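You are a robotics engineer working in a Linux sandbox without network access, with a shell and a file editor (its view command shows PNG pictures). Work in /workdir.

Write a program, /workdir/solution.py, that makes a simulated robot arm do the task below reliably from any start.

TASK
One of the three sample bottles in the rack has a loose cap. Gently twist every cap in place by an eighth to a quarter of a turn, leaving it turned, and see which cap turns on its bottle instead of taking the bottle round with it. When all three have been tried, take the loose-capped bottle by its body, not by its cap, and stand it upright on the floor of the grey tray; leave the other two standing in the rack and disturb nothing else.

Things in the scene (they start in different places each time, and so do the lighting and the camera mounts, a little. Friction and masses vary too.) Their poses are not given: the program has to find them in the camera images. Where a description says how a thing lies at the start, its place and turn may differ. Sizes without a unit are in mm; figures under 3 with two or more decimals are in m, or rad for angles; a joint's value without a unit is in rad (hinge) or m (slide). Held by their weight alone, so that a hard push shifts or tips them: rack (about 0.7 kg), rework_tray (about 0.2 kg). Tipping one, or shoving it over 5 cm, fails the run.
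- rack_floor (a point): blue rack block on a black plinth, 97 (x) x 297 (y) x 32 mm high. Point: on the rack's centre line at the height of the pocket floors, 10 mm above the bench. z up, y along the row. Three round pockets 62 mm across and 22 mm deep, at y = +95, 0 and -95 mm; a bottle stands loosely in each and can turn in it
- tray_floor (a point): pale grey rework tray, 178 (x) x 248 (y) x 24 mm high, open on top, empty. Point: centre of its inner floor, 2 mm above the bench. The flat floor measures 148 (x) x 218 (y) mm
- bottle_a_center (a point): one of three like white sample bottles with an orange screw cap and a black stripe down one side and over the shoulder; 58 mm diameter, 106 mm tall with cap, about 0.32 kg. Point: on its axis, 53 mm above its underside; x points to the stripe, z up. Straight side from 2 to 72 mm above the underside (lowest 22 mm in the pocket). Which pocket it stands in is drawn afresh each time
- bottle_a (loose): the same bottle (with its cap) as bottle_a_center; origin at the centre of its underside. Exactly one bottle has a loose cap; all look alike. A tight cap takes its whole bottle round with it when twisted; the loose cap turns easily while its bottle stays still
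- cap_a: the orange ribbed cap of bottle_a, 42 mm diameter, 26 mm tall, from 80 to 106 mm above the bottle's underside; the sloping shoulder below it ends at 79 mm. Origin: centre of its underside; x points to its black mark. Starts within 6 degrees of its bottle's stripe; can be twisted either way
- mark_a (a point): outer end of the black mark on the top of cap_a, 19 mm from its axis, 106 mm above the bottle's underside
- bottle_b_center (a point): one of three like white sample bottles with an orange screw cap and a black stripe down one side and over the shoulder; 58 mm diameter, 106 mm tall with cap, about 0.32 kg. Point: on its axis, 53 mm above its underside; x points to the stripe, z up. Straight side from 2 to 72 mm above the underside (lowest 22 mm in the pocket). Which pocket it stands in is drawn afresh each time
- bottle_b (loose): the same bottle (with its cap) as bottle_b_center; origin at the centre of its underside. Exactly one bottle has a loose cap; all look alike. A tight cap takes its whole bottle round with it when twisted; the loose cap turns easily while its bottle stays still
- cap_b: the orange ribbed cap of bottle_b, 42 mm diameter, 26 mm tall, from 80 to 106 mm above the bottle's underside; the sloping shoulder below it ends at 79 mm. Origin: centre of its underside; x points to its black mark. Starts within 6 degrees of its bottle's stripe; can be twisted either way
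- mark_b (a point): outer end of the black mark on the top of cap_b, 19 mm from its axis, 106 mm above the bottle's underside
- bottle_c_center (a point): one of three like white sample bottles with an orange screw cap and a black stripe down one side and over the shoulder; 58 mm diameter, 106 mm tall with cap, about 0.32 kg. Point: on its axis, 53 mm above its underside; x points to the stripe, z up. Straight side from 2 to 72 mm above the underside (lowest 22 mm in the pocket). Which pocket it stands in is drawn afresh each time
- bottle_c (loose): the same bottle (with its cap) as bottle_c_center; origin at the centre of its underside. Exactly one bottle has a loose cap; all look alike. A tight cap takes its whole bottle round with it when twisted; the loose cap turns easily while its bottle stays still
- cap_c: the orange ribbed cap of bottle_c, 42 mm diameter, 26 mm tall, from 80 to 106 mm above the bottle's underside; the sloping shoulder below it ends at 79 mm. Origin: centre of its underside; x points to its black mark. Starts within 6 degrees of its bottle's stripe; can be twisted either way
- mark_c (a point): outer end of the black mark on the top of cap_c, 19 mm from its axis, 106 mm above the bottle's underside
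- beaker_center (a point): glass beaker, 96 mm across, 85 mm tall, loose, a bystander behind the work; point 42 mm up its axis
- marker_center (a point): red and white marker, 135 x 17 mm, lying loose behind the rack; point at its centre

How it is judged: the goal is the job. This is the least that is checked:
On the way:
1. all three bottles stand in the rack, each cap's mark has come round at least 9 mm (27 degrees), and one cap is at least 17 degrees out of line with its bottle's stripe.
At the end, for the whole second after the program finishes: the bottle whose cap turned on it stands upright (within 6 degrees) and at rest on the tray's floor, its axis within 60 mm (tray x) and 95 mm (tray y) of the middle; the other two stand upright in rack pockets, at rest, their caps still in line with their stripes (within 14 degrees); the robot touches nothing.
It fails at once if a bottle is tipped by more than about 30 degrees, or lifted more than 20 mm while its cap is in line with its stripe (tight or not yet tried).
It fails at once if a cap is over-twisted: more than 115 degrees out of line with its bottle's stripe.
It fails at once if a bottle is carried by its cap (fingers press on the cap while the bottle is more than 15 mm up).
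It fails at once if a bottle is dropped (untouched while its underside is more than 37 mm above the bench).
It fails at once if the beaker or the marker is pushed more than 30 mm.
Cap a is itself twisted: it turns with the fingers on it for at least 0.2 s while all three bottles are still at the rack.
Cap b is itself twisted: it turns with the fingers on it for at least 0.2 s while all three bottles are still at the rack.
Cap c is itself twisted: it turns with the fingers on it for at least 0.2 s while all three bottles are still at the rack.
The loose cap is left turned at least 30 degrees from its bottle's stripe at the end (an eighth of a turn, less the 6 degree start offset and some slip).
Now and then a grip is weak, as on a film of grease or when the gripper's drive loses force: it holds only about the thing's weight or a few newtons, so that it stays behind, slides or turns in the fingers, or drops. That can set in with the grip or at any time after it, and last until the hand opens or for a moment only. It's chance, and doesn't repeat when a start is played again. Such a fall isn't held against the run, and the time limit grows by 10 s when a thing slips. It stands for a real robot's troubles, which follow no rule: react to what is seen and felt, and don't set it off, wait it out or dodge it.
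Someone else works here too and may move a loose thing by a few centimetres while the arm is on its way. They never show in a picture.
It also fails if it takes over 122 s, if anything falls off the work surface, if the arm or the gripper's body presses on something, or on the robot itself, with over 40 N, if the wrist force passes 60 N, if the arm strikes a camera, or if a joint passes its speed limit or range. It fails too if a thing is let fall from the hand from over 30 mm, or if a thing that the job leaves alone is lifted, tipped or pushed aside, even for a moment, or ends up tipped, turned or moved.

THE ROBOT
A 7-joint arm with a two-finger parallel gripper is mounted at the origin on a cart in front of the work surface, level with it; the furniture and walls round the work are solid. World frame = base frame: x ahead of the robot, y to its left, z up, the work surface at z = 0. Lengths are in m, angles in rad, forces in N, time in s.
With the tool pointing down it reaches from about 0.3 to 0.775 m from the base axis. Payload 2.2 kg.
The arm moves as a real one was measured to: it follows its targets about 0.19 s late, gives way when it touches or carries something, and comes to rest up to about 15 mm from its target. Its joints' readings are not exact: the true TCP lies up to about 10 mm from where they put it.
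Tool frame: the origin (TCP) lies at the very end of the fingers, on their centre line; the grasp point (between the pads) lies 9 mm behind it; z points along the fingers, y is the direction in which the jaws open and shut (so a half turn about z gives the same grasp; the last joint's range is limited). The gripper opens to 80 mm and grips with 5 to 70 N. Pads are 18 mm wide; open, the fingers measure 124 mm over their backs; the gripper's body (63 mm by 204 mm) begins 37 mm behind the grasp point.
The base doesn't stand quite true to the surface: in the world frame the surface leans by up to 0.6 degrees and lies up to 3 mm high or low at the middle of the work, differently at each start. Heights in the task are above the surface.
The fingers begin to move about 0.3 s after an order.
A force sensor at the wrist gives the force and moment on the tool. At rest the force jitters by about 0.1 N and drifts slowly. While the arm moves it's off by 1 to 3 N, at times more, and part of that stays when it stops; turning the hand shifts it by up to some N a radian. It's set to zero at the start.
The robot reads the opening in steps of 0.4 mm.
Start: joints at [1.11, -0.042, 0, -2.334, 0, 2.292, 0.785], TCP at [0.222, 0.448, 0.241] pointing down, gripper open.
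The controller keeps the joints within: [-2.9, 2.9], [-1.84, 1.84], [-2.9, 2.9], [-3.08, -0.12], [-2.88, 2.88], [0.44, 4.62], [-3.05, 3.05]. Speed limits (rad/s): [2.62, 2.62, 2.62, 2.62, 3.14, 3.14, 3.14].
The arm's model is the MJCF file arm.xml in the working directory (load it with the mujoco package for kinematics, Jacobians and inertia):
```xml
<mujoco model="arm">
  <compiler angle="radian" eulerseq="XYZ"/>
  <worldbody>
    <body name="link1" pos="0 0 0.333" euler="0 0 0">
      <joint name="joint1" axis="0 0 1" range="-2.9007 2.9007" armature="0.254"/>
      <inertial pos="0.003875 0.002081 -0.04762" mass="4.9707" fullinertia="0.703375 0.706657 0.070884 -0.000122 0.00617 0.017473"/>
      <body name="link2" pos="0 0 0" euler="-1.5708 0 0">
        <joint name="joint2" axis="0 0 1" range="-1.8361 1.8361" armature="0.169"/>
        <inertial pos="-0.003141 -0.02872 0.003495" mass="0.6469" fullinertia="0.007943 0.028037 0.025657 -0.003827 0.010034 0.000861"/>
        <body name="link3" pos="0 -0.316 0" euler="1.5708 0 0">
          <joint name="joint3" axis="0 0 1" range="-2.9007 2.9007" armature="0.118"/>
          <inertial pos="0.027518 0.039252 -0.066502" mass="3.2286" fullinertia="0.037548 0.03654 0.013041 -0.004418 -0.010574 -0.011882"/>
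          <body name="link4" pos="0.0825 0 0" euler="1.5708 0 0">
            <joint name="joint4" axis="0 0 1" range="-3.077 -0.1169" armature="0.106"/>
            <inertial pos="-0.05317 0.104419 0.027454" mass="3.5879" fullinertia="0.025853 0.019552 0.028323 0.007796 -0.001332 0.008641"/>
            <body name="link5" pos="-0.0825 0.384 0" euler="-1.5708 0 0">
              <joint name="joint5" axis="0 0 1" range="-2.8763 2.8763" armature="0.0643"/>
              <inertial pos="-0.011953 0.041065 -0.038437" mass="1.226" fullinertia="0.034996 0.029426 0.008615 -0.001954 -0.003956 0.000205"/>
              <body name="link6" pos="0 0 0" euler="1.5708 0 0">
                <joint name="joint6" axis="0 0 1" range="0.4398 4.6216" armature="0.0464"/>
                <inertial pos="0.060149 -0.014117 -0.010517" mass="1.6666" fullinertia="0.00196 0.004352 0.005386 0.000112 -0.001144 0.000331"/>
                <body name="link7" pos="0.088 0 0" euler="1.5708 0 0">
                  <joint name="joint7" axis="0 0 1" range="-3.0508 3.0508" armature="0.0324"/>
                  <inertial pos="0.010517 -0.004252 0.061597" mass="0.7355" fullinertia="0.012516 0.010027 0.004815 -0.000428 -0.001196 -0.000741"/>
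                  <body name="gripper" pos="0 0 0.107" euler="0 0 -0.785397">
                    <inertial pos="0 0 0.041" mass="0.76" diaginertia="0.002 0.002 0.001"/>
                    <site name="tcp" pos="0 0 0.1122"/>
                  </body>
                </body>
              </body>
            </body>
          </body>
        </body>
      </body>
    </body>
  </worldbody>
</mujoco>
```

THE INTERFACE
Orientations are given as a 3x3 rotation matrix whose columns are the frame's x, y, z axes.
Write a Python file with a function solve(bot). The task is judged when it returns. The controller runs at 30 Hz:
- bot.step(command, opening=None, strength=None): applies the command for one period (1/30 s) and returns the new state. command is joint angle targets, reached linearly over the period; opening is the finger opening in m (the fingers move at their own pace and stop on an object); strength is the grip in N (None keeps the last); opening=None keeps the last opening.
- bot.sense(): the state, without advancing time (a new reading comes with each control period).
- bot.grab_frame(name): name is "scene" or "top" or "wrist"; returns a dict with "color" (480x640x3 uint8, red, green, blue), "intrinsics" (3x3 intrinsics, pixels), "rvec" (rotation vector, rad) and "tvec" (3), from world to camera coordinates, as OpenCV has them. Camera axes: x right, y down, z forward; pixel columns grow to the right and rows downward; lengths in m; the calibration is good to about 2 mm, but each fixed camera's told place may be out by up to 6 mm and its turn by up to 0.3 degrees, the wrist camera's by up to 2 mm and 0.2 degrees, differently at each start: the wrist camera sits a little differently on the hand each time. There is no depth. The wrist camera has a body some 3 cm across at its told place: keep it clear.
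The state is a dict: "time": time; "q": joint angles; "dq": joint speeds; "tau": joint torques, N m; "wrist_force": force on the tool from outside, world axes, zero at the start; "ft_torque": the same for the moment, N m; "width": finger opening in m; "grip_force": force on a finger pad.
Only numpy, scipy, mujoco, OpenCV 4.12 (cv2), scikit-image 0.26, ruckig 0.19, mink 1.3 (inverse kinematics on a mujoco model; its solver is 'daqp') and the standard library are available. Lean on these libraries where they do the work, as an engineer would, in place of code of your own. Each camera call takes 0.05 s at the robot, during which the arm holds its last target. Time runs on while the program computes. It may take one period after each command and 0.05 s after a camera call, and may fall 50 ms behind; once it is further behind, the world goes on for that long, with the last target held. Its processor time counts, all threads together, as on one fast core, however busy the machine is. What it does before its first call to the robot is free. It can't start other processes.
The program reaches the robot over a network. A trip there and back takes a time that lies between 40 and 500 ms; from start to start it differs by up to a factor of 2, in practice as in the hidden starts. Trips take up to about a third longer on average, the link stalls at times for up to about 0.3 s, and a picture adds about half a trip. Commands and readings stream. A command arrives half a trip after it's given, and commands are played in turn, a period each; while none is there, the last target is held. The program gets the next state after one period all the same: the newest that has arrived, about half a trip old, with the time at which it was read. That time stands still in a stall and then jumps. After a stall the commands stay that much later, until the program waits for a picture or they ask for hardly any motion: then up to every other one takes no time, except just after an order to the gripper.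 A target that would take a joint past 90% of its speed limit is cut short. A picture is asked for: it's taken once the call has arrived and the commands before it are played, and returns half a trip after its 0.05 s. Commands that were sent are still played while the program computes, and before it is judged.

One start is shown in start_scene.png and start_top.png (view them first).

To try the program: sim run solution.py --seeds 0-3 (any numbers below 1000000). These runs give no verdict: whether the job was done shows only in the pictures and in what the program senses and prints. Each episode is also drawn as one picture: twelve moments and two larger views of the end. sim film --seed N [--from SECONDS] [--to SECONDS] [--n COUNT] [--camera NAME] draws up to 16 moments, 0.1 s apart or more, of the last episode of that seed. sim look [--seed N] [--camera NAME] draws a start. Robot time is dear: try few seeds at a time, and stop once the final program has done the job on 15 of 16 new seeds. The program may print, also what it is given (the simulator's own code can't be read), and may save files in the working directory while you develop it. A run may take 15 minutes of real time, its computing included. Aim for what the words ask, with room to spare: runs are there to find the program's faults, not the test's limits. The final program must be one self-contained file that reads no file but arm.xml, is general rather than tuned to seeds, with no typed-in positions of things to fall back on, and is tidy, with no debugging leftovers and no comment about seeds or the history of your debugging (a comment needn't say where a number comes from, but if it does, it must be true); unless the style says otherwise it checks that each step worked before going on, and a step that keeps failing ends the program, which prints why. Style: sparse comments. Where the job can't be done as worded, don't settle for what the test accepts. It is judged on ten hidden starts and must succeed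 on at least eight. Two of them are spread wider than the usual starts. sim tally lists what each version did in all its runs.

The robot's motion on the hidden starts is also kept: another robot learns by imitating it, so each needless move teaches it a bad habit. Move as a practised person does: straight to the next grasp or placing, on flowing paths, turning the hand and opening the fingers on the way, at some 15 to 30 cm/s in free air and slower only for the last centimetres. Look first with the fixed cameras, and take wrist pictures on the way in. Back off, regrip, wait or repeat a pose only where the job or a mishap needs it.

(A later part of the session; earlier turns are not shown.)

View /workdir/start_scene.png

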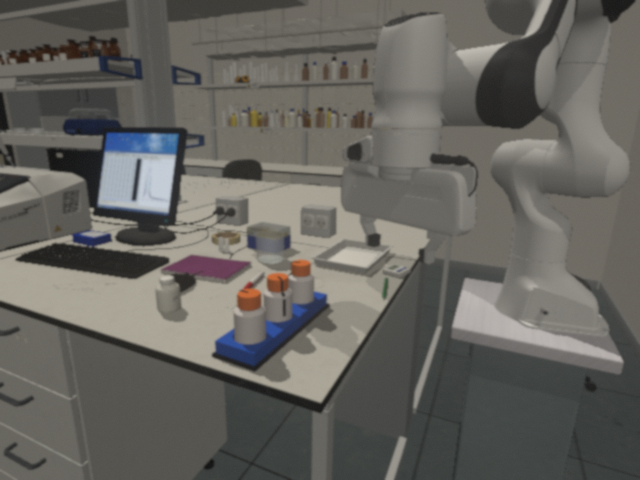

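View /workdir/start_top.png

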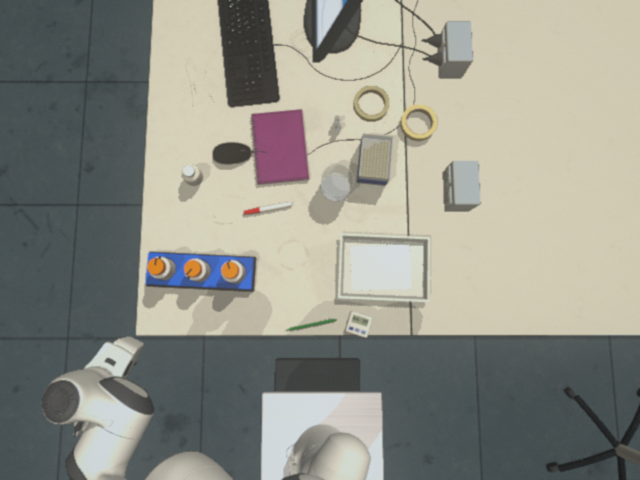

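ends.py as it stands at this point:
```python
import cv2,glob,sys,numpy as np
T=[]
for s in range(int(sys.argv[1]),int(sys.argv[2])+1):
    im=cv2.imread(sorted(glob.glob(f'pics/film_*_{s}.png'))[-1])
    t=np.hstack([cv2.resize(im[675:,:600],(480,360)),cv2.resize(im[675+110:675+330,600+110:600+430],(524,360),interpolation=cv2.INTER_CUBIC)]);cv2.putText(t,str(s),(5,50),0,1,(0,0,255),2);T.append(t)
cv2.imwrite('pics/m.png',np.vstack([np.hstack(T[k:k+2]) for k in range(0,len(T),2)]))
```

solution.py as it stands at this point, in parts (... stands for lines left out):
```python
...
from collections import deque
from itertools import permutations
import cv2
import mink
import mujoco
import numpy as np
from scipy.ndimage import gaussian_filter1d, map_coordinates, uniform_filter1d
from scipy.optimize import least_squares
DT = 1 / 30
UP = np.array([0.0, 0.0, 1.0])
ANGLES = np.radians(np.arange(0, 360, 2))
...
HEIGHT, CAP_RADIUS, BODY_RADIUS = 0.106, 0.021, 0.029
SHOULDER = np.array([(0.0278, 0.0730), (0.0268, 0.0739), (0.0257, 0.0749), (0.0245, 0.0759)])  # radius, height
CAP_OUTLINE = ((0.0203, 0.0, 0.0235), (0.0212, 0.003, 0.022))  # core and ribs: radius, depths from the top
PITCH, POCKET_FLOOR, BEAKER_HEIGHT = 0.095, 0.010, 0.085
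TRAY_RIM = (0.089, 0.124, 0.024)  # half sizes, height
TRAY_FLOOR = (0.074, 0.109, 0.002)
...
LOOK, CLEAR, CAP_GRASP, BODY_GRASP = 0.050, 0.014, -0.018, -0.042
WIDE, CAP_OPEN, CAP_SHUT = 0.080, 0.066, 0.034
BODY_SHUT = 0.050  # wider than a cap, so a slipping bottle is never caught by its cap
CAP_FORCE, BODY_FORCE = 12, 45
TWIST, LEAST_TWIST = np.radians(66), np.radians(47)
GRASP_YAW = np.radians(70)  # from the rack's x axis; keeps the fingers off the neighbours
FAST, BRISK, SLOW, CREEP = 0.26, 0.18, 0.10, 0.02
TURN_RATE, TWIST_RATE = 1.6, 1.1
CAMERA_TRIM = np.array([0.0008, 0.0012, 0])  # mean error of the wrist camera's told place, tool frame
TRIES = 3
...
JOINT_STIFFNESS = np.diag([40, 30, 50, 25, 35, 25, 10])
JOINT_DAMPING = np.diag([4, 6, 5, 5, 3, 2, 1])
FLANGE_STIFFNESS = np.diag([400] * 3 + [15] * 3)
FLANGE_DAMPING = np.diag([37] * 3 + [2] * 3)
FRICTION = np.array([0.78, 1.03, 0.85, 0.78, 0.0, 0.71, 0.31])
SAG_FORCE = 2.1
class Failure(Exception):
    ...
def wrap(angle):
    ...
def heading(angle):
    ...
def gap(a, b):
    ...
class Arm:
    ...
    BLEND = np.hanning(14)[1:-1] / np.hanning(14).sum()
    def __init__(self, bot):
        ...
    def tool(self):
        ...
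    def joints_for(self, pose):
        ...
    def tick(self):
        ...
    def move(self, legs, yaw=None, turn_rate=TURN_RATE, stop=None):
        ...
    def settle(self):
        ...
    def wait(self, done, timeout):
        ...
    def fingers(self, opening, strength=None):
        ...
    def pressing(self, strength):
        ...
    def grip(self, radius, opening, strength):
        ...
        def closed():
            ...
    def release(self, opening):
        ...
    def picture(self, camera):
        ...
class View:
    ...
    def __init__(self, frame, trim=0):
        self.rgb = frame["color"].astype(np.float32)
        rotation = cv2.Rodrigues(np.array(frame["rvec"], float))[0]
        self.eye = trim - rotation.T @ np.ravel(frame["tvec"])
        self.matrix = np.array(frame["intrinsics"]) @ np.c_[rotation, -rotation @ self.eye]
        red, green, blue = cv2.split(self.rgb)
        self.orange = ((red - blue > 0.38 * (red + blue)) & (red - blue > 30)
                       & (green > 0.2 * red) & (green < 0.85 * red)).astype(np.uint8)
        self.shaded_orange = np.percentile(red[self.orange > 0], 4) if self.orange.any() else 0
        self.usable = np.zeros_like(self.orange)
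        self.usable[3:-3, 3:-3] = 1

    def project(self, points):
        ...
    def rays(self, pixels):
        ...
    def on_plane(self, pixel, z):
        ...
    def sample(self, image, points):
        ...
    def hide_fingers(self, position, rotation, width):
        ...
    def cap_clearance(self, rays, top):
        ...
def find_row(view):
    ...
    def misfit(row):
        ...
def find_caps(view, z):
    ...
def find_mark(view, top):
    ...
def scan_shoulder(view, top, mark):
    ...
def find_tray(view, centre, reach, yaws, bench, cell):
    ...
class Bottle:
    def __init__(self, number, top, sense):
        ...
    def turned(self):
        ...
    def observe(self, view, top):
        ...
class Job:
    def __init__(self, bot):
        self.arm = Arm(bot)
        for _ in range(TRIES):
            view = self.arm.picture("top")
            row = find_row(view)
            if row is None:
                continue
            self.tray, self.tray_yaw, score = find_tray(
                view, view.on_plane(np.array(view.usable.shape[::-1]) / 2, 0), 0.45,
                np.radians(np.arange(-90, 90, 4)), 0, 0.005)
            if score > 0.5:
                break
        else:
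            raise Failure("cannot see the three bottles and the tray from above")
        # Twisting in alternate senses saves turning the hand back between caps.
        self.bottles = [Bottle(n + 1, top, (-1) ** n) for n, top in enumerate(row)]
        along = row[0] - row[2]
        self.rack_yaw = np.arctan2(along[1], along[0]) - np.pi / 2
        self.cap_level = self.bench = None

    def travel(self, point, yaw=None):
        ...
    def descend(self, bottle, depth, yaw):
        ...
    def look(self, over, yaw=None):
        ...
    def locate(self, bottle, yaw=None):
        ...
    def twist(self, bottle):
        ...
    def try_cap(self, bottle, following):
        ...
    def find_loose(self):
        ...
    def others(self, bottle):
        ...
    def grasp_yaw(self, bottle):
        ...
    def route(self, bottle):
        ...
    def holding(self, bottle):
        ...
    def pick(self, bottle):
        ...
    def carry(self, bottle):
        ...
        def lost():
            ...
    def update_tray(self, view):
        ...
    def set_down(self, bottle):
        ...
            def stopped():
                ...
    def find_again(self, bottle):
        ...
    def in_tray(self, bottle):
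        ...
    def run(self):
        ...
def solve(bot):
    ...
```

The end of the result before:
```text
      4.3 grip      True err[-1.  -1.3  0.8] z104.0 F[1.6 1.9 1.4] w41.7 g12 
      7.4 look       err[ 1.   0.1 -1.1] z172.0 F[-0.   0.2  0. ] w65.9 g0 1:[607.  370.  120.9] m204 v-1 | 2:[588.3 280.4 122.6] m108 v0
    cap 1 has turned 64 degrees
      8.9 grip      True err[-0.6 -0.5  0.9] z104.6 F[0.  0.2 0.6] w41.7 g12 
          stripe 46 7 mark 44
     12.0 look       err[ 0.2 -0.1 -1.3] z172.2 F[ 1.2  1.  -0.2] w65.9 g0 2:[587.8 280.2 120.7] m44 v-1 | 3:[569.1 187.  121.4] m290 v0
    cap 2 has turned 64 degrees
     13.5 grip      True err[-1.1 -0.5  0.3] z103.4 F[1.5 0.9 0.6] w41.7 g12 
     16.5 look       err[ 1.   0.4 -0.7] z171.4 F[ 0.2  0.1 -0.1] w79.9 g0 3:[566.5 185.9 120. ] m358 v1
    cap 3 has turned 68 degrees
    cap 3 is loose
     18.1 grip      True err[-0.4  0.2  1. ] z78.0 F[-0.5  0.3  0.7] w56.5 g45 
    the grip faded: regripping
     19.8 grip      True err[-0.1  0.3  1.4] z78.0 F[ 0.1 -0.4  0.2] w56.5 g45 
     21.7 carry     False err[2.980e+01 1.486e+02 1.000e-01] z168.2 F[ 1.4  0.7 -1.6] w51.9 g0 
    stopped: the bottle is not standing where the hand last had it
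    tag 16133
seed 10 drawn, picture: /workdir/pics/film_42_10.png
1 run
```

```bash
cd /workdir; sim film --seed 10 --from 21.1 --to 22.6 --n 16 --camera scene; python - <<'E'
import pickle,cv2,numpy as np
L,F,J=pickle.load(open(f'd/run_16133.pkl','rb'));cv2.imwrite('pics/m.png',np.hstack([f[1]['color'][...,::-1] for f in F[-2:]]))
E
```

View /workdir/pics/part_3_10.png

View /workdir/pics/m.png

```text
picture: /workdir/pics/part_3_10.png
```

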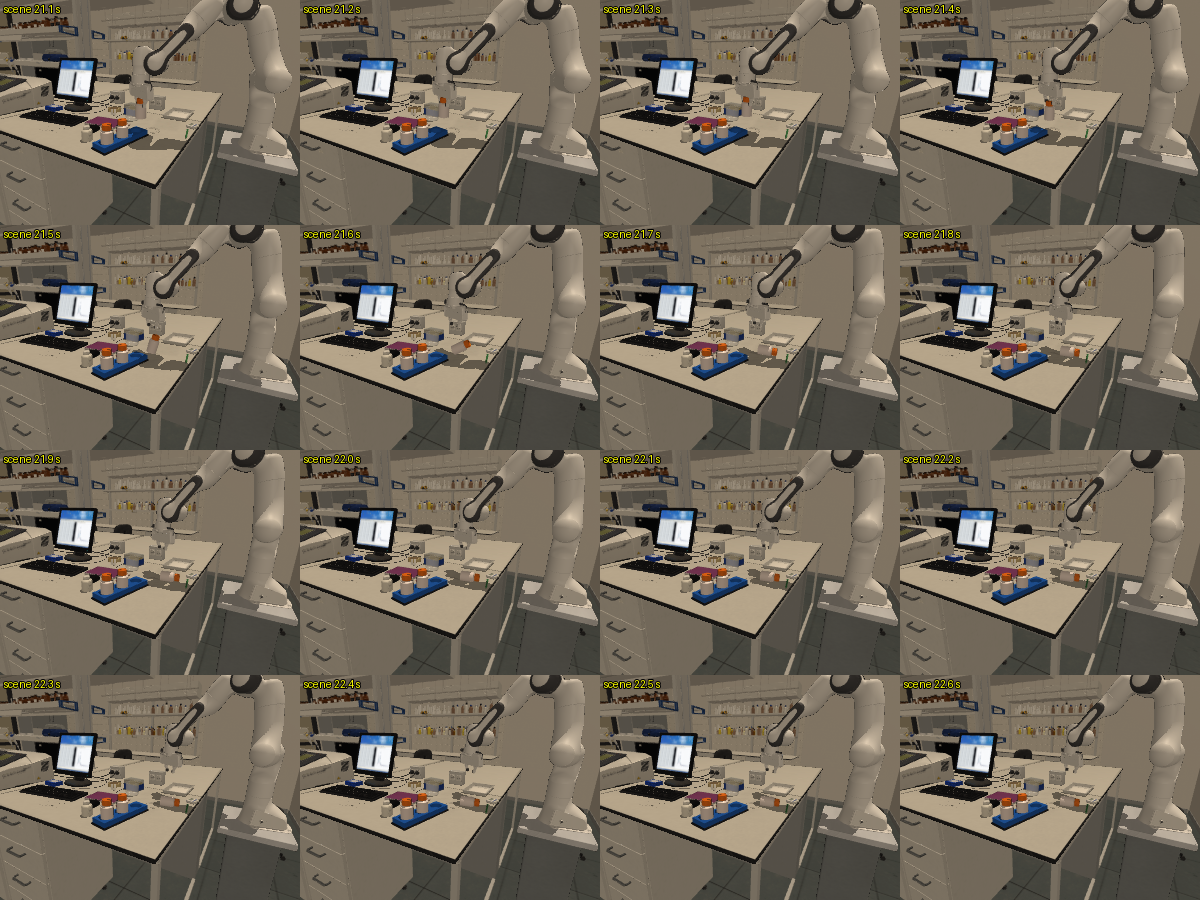

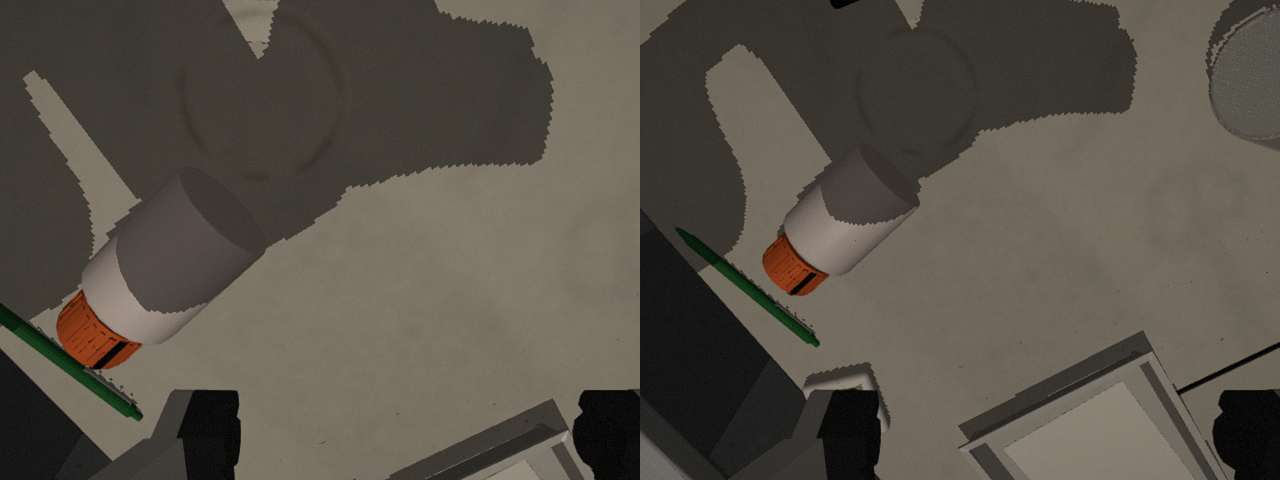

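```bash
cd /workdir; sim run solution.py --seeds 200-207 | grep -v drawn; python ends.py 200 207
```

View /workdir/pics/m.png

```text
seed 200: ran (32.0 s, 0.17 s of it while the program computed)
  peaks (forces smoothed over 0.04 s; joint_speed as a share of its limit): {'wrist_N': 6.92, 'joint_speed': 0.5}
  printed:
    cap 1 has turned 68 degrees
    cap 2 has turned 64 degrees
    cap 3 has turned 62 degrees
    cap 1 is loose
    the bottle stands in the tray
seed 201: ran (25.63 s, 0.17 s of it while the program computed)
  peaks (forces smoothed over 0.04 s; joint_speed as a share of its limit): {'wrist_N': 5.87, 'joint_speed': 0.34}
  printed:
    cap 1 has turned 66 degrees
    cap 2 has turned 66 degrees
    cap 3 has turned 68 degrees
    cap 3 is loose
    the bottle stands in the tray
seed 202: ran (28.07 s, 0.17 s of it while the program computed)
  peaks (forces smoothed over 0.04 s; joint_speed as a share of its limit): {'wrist_N': 7.82, 'joint_speed': 0.34}
  printed:
    cap 1 has turned 64 degrees
    cap 2 has turned 64 degrees
    cap 3 has turned 66 degrees
    cap 1 is loose
    the bottle stands in the tray
seed 203: ran (27.51 s, 0.16 s of it while the program computed)
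  peaks (forces smoothed over 0.04 s; joint_speed as a share of its limit): {'wrist_N': 5.68, 'joint_speed': 0.44}; upsets: ['rework_tray was moved 23 mm at 22.4 s']
  printed:
    cap 1 has turned 66 degrees
    cap 2 has turned 66 degrees
    cap 3 has turned 66 degrees
    cap 1 is loose
    the bottle stands in the tray
seed 204: ran (26.44 s, 0.13 s of it while the program computed)
  peaks (forces smoothed over 0.04 s; joint_speed as a share of its limit): {'wrist_N': 7.09, 'joint_speed': 0.34}
  printed:
    cap 1 has turned 66 degrees
    cap 2 has turned 66 degrees
    cap 3 has turned 64 degrees
    cap 3 is loose
    the bottle stands in the tray
seed 205: ran (25.0 s, 0.13 s of it while the program computed)
  peaks (forces smoothed over 0.04 s; joint_speed as a share of its limit): {'wrist_N': 5.96, 'joint_speed': 0.34}; upsets: ['rework_tray was moved 21 mm at 19.3 s']
  printed:
    cap 1 has turned 64 degrees
    cap 2 has turned 64 degrees
    cap 3 has turned 66 degrees
    cap 3 is loose
    the bottle stands in the tray
seed 206: ran (25.68 s, 0.12 s of it while the program computed)
  peaks (forces smoothed over 0.04 s; joint_speed as a share of its limit): {'wrist_N': 5.92, 'joint_speed': 0.34}; upsets: ['rework_tray was moved 22 mm at 20.4 s']
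  printed:
    cap 1 has turned 62 degrees
    cap 2 has turned 64 degrees
    cap 3 has turned 64 degrees
    cap 2 is loose
    the bottle stands in the tray
seed 207: ran (29.85 s, 0.14 s of it while the program computed)
  peaks (forces smoothed over 0.04 s; joint_speed as a share of its limit): {'wrist_N': 8.97, 'joint_speed': 0.34}; upsets: ['rework_tray was moved 16 mm at 23.4 s']
  printed:
    cap 1 has turned 66 degrees
    cap 2 has turned 64 degrees
    cap 3 has turned 66 degrees
    cap 3 is loose
    the grip faded: regripping
    the grip faded: regripping
    the bottle stands in the tray
8 run
```

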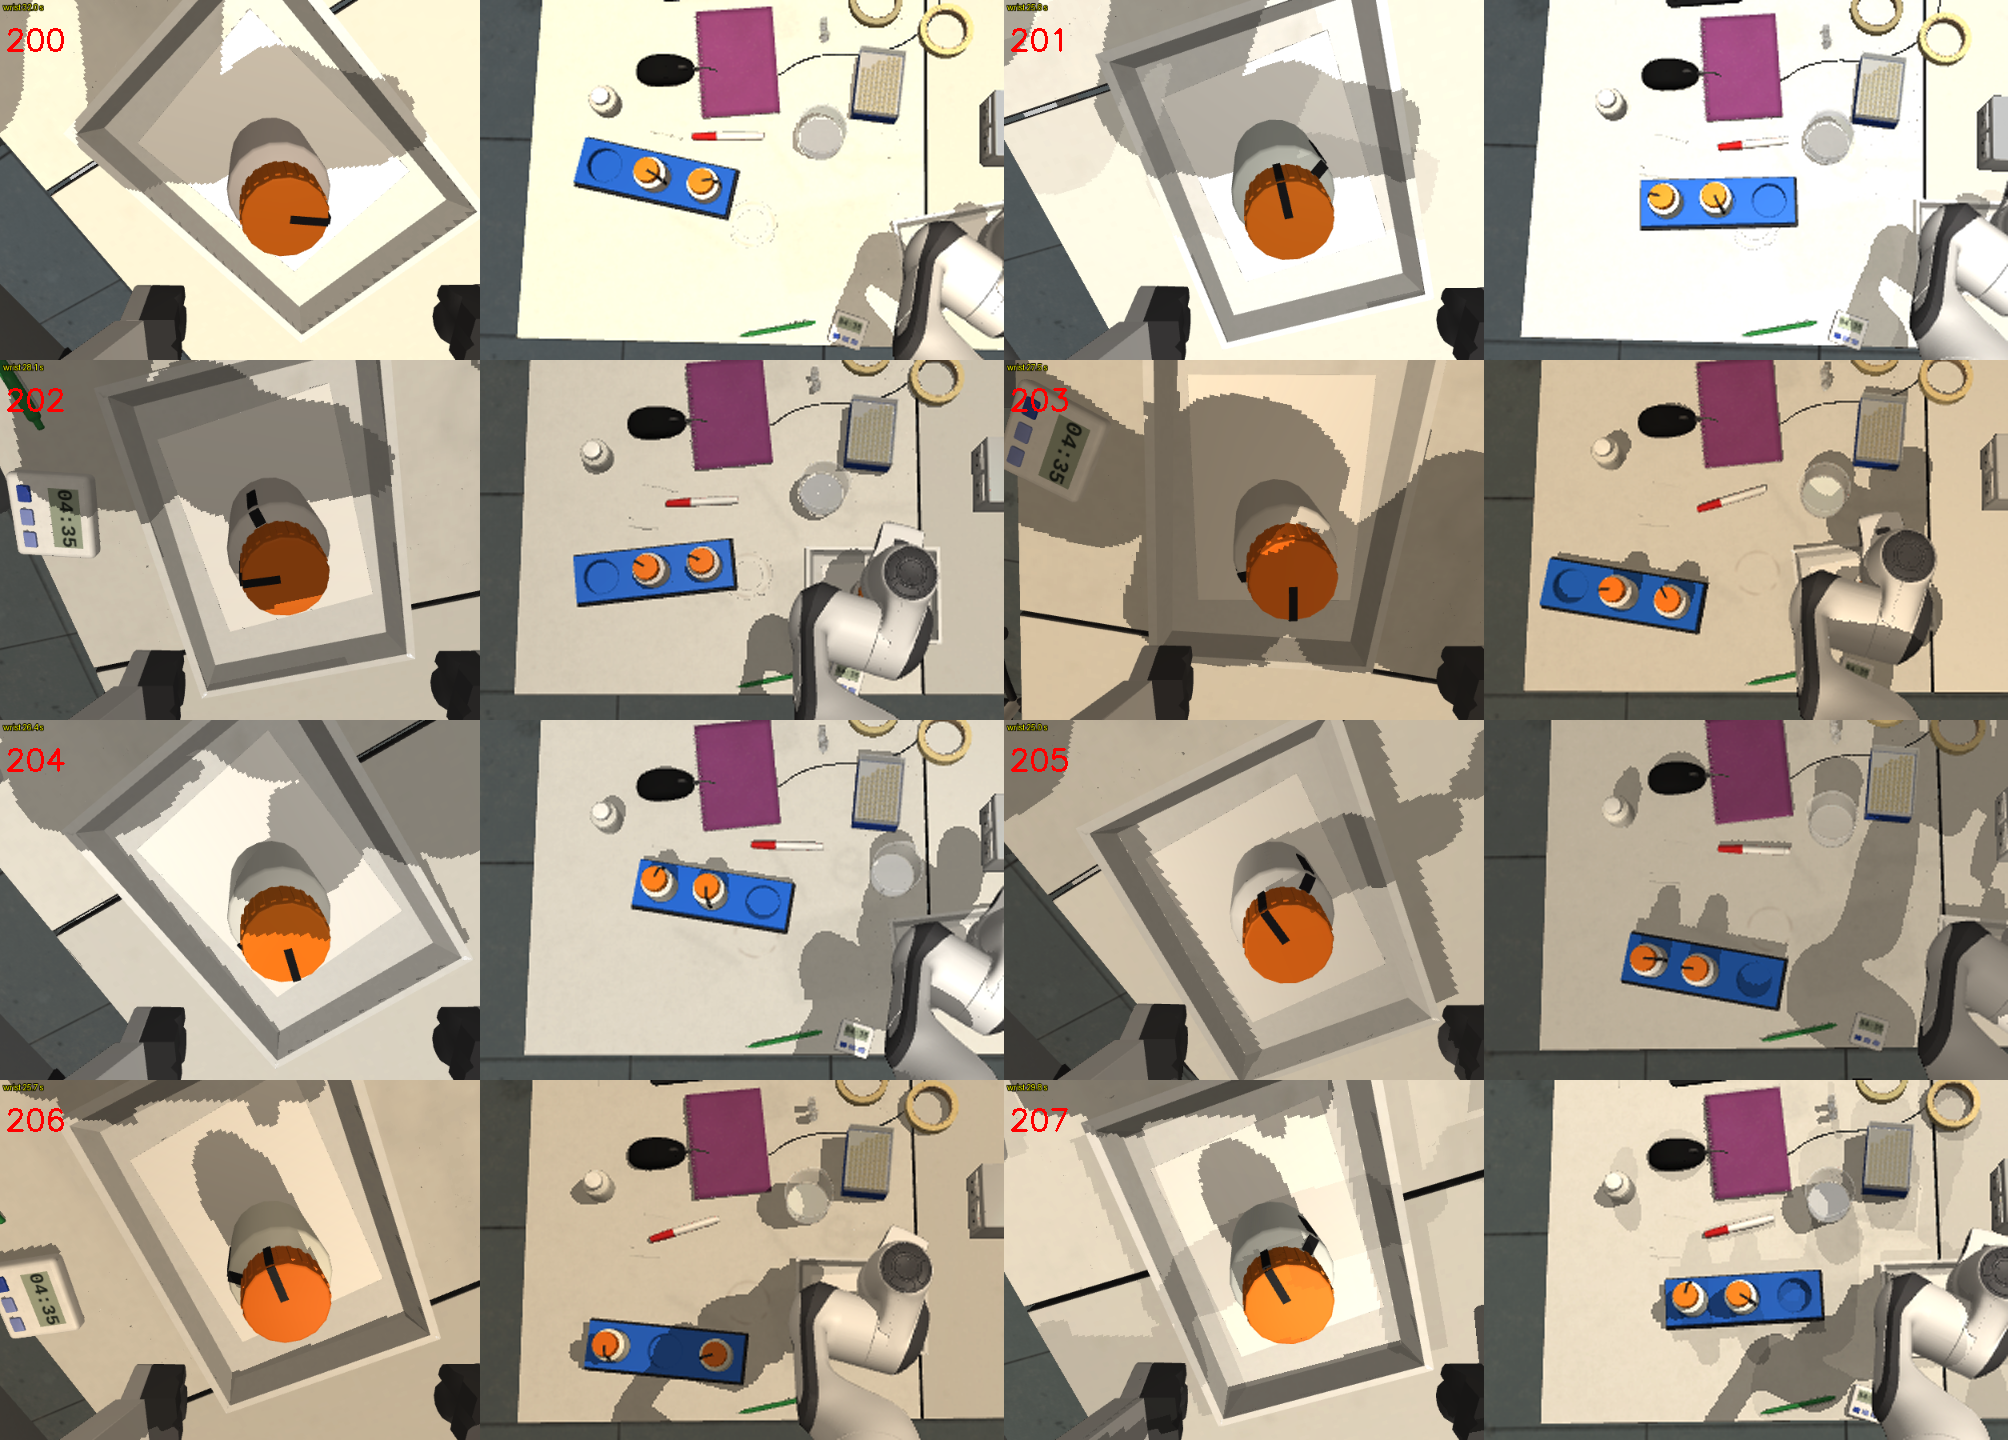

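```bash
cd /workdir; for s in 201 200 107; do sim look --seed $s --camera top; done | awk '{print $2}' > d/l.txt; python - <<'E'
import cv2,numpy as np,pickle,glob
I=[cv2.imread(p.strip())[...,::-1] for p in open('d/l.txt')]+[pickle.load(open(f,'rb'))['color'] for f in glob.glob('d/top_*')]
for im in I:
    r,g,b=im[150:330,130:340].astype(float).transpose(2,0,1);c=(r-b)/(r+b+1);m=(c>.38)&(r>100)&(g>.4*r)
    print(m.sum(),np.percentile((g/r)[m],[50,90]).round(2),np.median(c[m]).round(2))
E
```

```text
573 [0.77 0.8 ] 0.76
604 [0.65 0.68] 0.89
600 [0.66 0.69] 0.9
612 [0.65 0.68] 0.91
534 [0.74 0.79] 0.48
664 [0.5  0.54] 0.91
678 [0.53 0.56] 0.91
672 [0.57 0.6 ] 0.9
720 [0.53 0.57] 0.91
615 [0.57 0.61] 0.63
623 [0.61 0.64] 0.61
586 [0.64 0.67] 0.91
604 [0.64 0.65] 0.57
631 [0.59 0.62] 0.65
637 [0.53 0.57] 0.67
```

```bash
cd /workdir; sed -i 's/green < 0.85 \* red/green < 0.95 * red/; s/ \/ 2, 0), 0.45,/ \/ 2, 0), 0.5,/' solution.py; python - <<'E'
import pickle,glob
from solution import *
for f in [pickle.load(open(f,'rb')) for f in glob.glob('d/top_*')]+[pickle.load(open(f,'rb'))[1][0][1] for f in glob.glob('d/run_*')]:
    v=View(f);r=find_row(v);p,y,s=find_tray(v,v.on_plane(np.array([320,240]),0),.5,np.radians(np.arange(-90,90,4)),0,.005);print(round(gap(r[0],r[2]),3),p[:2].round(2),round(s,2),end='; ')
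E
echo; sim run solution.py --seeds 300-307 | grep -v drawn; python ends.py 300 307
```

View /workdir/pics/m.png

```text
0.188 [ 0.49 -0.07] 0.77; 0.188 [ 0.48 -0.3 ] 0.8; 0.189 [ 0.56 -0.16] 0.88; 0.187 [ 0.53 -0.14] 0.84; 0.187 [ 0.53 -0.13] 0.75; 0.188 [ 0.48 -0.16] 0.78; 0.189 [ 0.48 -0.33] 0.87; 0.188 [ 0.48 -0.28] 0.86; 0.187 [ 0.48 -0.22] 0.88; 0.191 [ 0.53 -0.24] 0.94; 0.191 [ 0.57 -0.16] 0.83; 0.188 [ 0.48 -0.29] 0.82; 0.188 [ 0.49 -0.07] 0.77; 0.188 [ 0.48 -0.29] 0.82; 0.188 [ 0.46 -0.24] 0.81; 0.189 [ 0.56 -0.16] 0.88; 0.189 [ 0.51 -0.34] 0.77; 0.189 [ 0.53 -0.17] 0.77; 0.188 [ 0.56 -0.17] 0.89; 0.187 [ 0.43 -0.32] 0.79; 0.187 [ 0.48 -0.1 ] 0.77; 0.19 [ 0.5  -0.29] 0.84; 0.19 [ 0.52 -0.13] 0.88; 0.189 [ 0.43 -0.25] 0.95; 
seed 300: ran (26.11 s, 0.16 s of it while the program computed)
  peaks (forces smoothed over 0.04 s; joint_speed as a share of its limit): {'wrist_N': 6.1, 'joint_speed': 0.34}; upsets: ['rework_tray was moved 15 mm at 20.5 s']
  printed:
    cap 1 has turned 68 degrees
    cap 2 has turned 64 degrees
    cap 3 has turned 66 degrees
    cap 1 is loose
    the bottle stands in the tray
seed 301: ran (28.92 s, 0.15 s of it while the program computed)
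  peaks (forces smoothed over 0.04 s; joint_speed as a share of its limit): {'wrist_N': 6.83, 'joint_speed': 0.34}; upsets: ['rework_tray was moved 23 mm at 22.3 s']
  printed:
    cap 1 has turned 64 degrees
    cap 2 has turned 62 degrees
    cap 3 has turned 62 degrees
    cap 2 is loose
    the bottle stands in the tray
seed 302: ran (26.47 s, 0.17 s of it while the program computed)
  peaks (forces smoothed over 0.04 s; joint_speed as a share of its limit): {'wrist_N': 11.05, 'joint_speed': 0.34}; upsets: ['rework_tray was moved 35 mm at 20.0 s']
  printed:
    cap 1 has turned 68 degrees
    cap 2 has turned 64 degrees
    cap 3 has turned 62 degrees
    cap 2 is loose
    the bottle stands in the tray
seed 303: ran (25.38 s, 0.2 s of it while the program computed)
  peaks (forces smoothed over 0.04 s; joint_speed as a share of its limit): {'wrist_N': 5.9, 'joint_speed': 0.35}
  printed:
    cap 1 has turned 62 degrees
    cap 2 has turned 66 degrees
    cap 3 has turned 66 degrees
    cap 2 is loose
    the bottle stands in the tray
seed 304: ran (28.46 s, 0.17 s of it while the program computed)
  peaks (forces smoothed over 0.04 s; joint_speed as a share of its limit): {'wrist_N': 8.32, 'joint_speed': 0.34}
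  printed:
    cap 1 has turned 64 degrees
    cap 2 has turned 62 degrees
    cap 3 has turned 62 degrees
    cap 1 is loose
    the bottle stands in the tray
seed 305: ran (26.17 s, 0.14 s of it while the program computed)
  peaks (forces smoothed over 0.04 s; joint_speed as a share of its limit): {'wrist_N': 6.87, 'joint_speed': 0.34}; upsets: ['rework_tray was moved 32 mm at 12.5 s']
  printed:
    cap 1 has turned 66 degrees
    cap 2 has turned 66 degrees
    cap 3 has turned 66 degrees
    cap 2 is loose
    the bottle stands in the tray
seed 306: ran (25.89 s, 0.15 s of it while the program computed)
  peaks (forces smoothed over 0.04 s; joint_speed as a share of its limit): {'wrist_N': 7.76, 'joint_speed': 0.34}; upsets: ['rework_tray was moved 31 mm at 19.3 s']
  printed:
    cap 1 has turned 62 degrees
    cap 2 has turned 64 degrees
    cap 3 has turned 64 degrees
    cap 3 is loose
    the bottle stands in the tray
seed 307: ran (28.69 s, 0.18 s of it while the program computed)
  peaks (forces smoothed over 0.04 s; joint_speed as a share of its limit): {'wrist_N': 6.24, 'joint_speed': 0.34}
  printed:
    cap 1 has turned 68 degrees
    cap 2 has turned 66 degrees
    cap 3 has turned 66 degrees
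    cap 1 is loose
    the bottle stands in the tray
8 run
```

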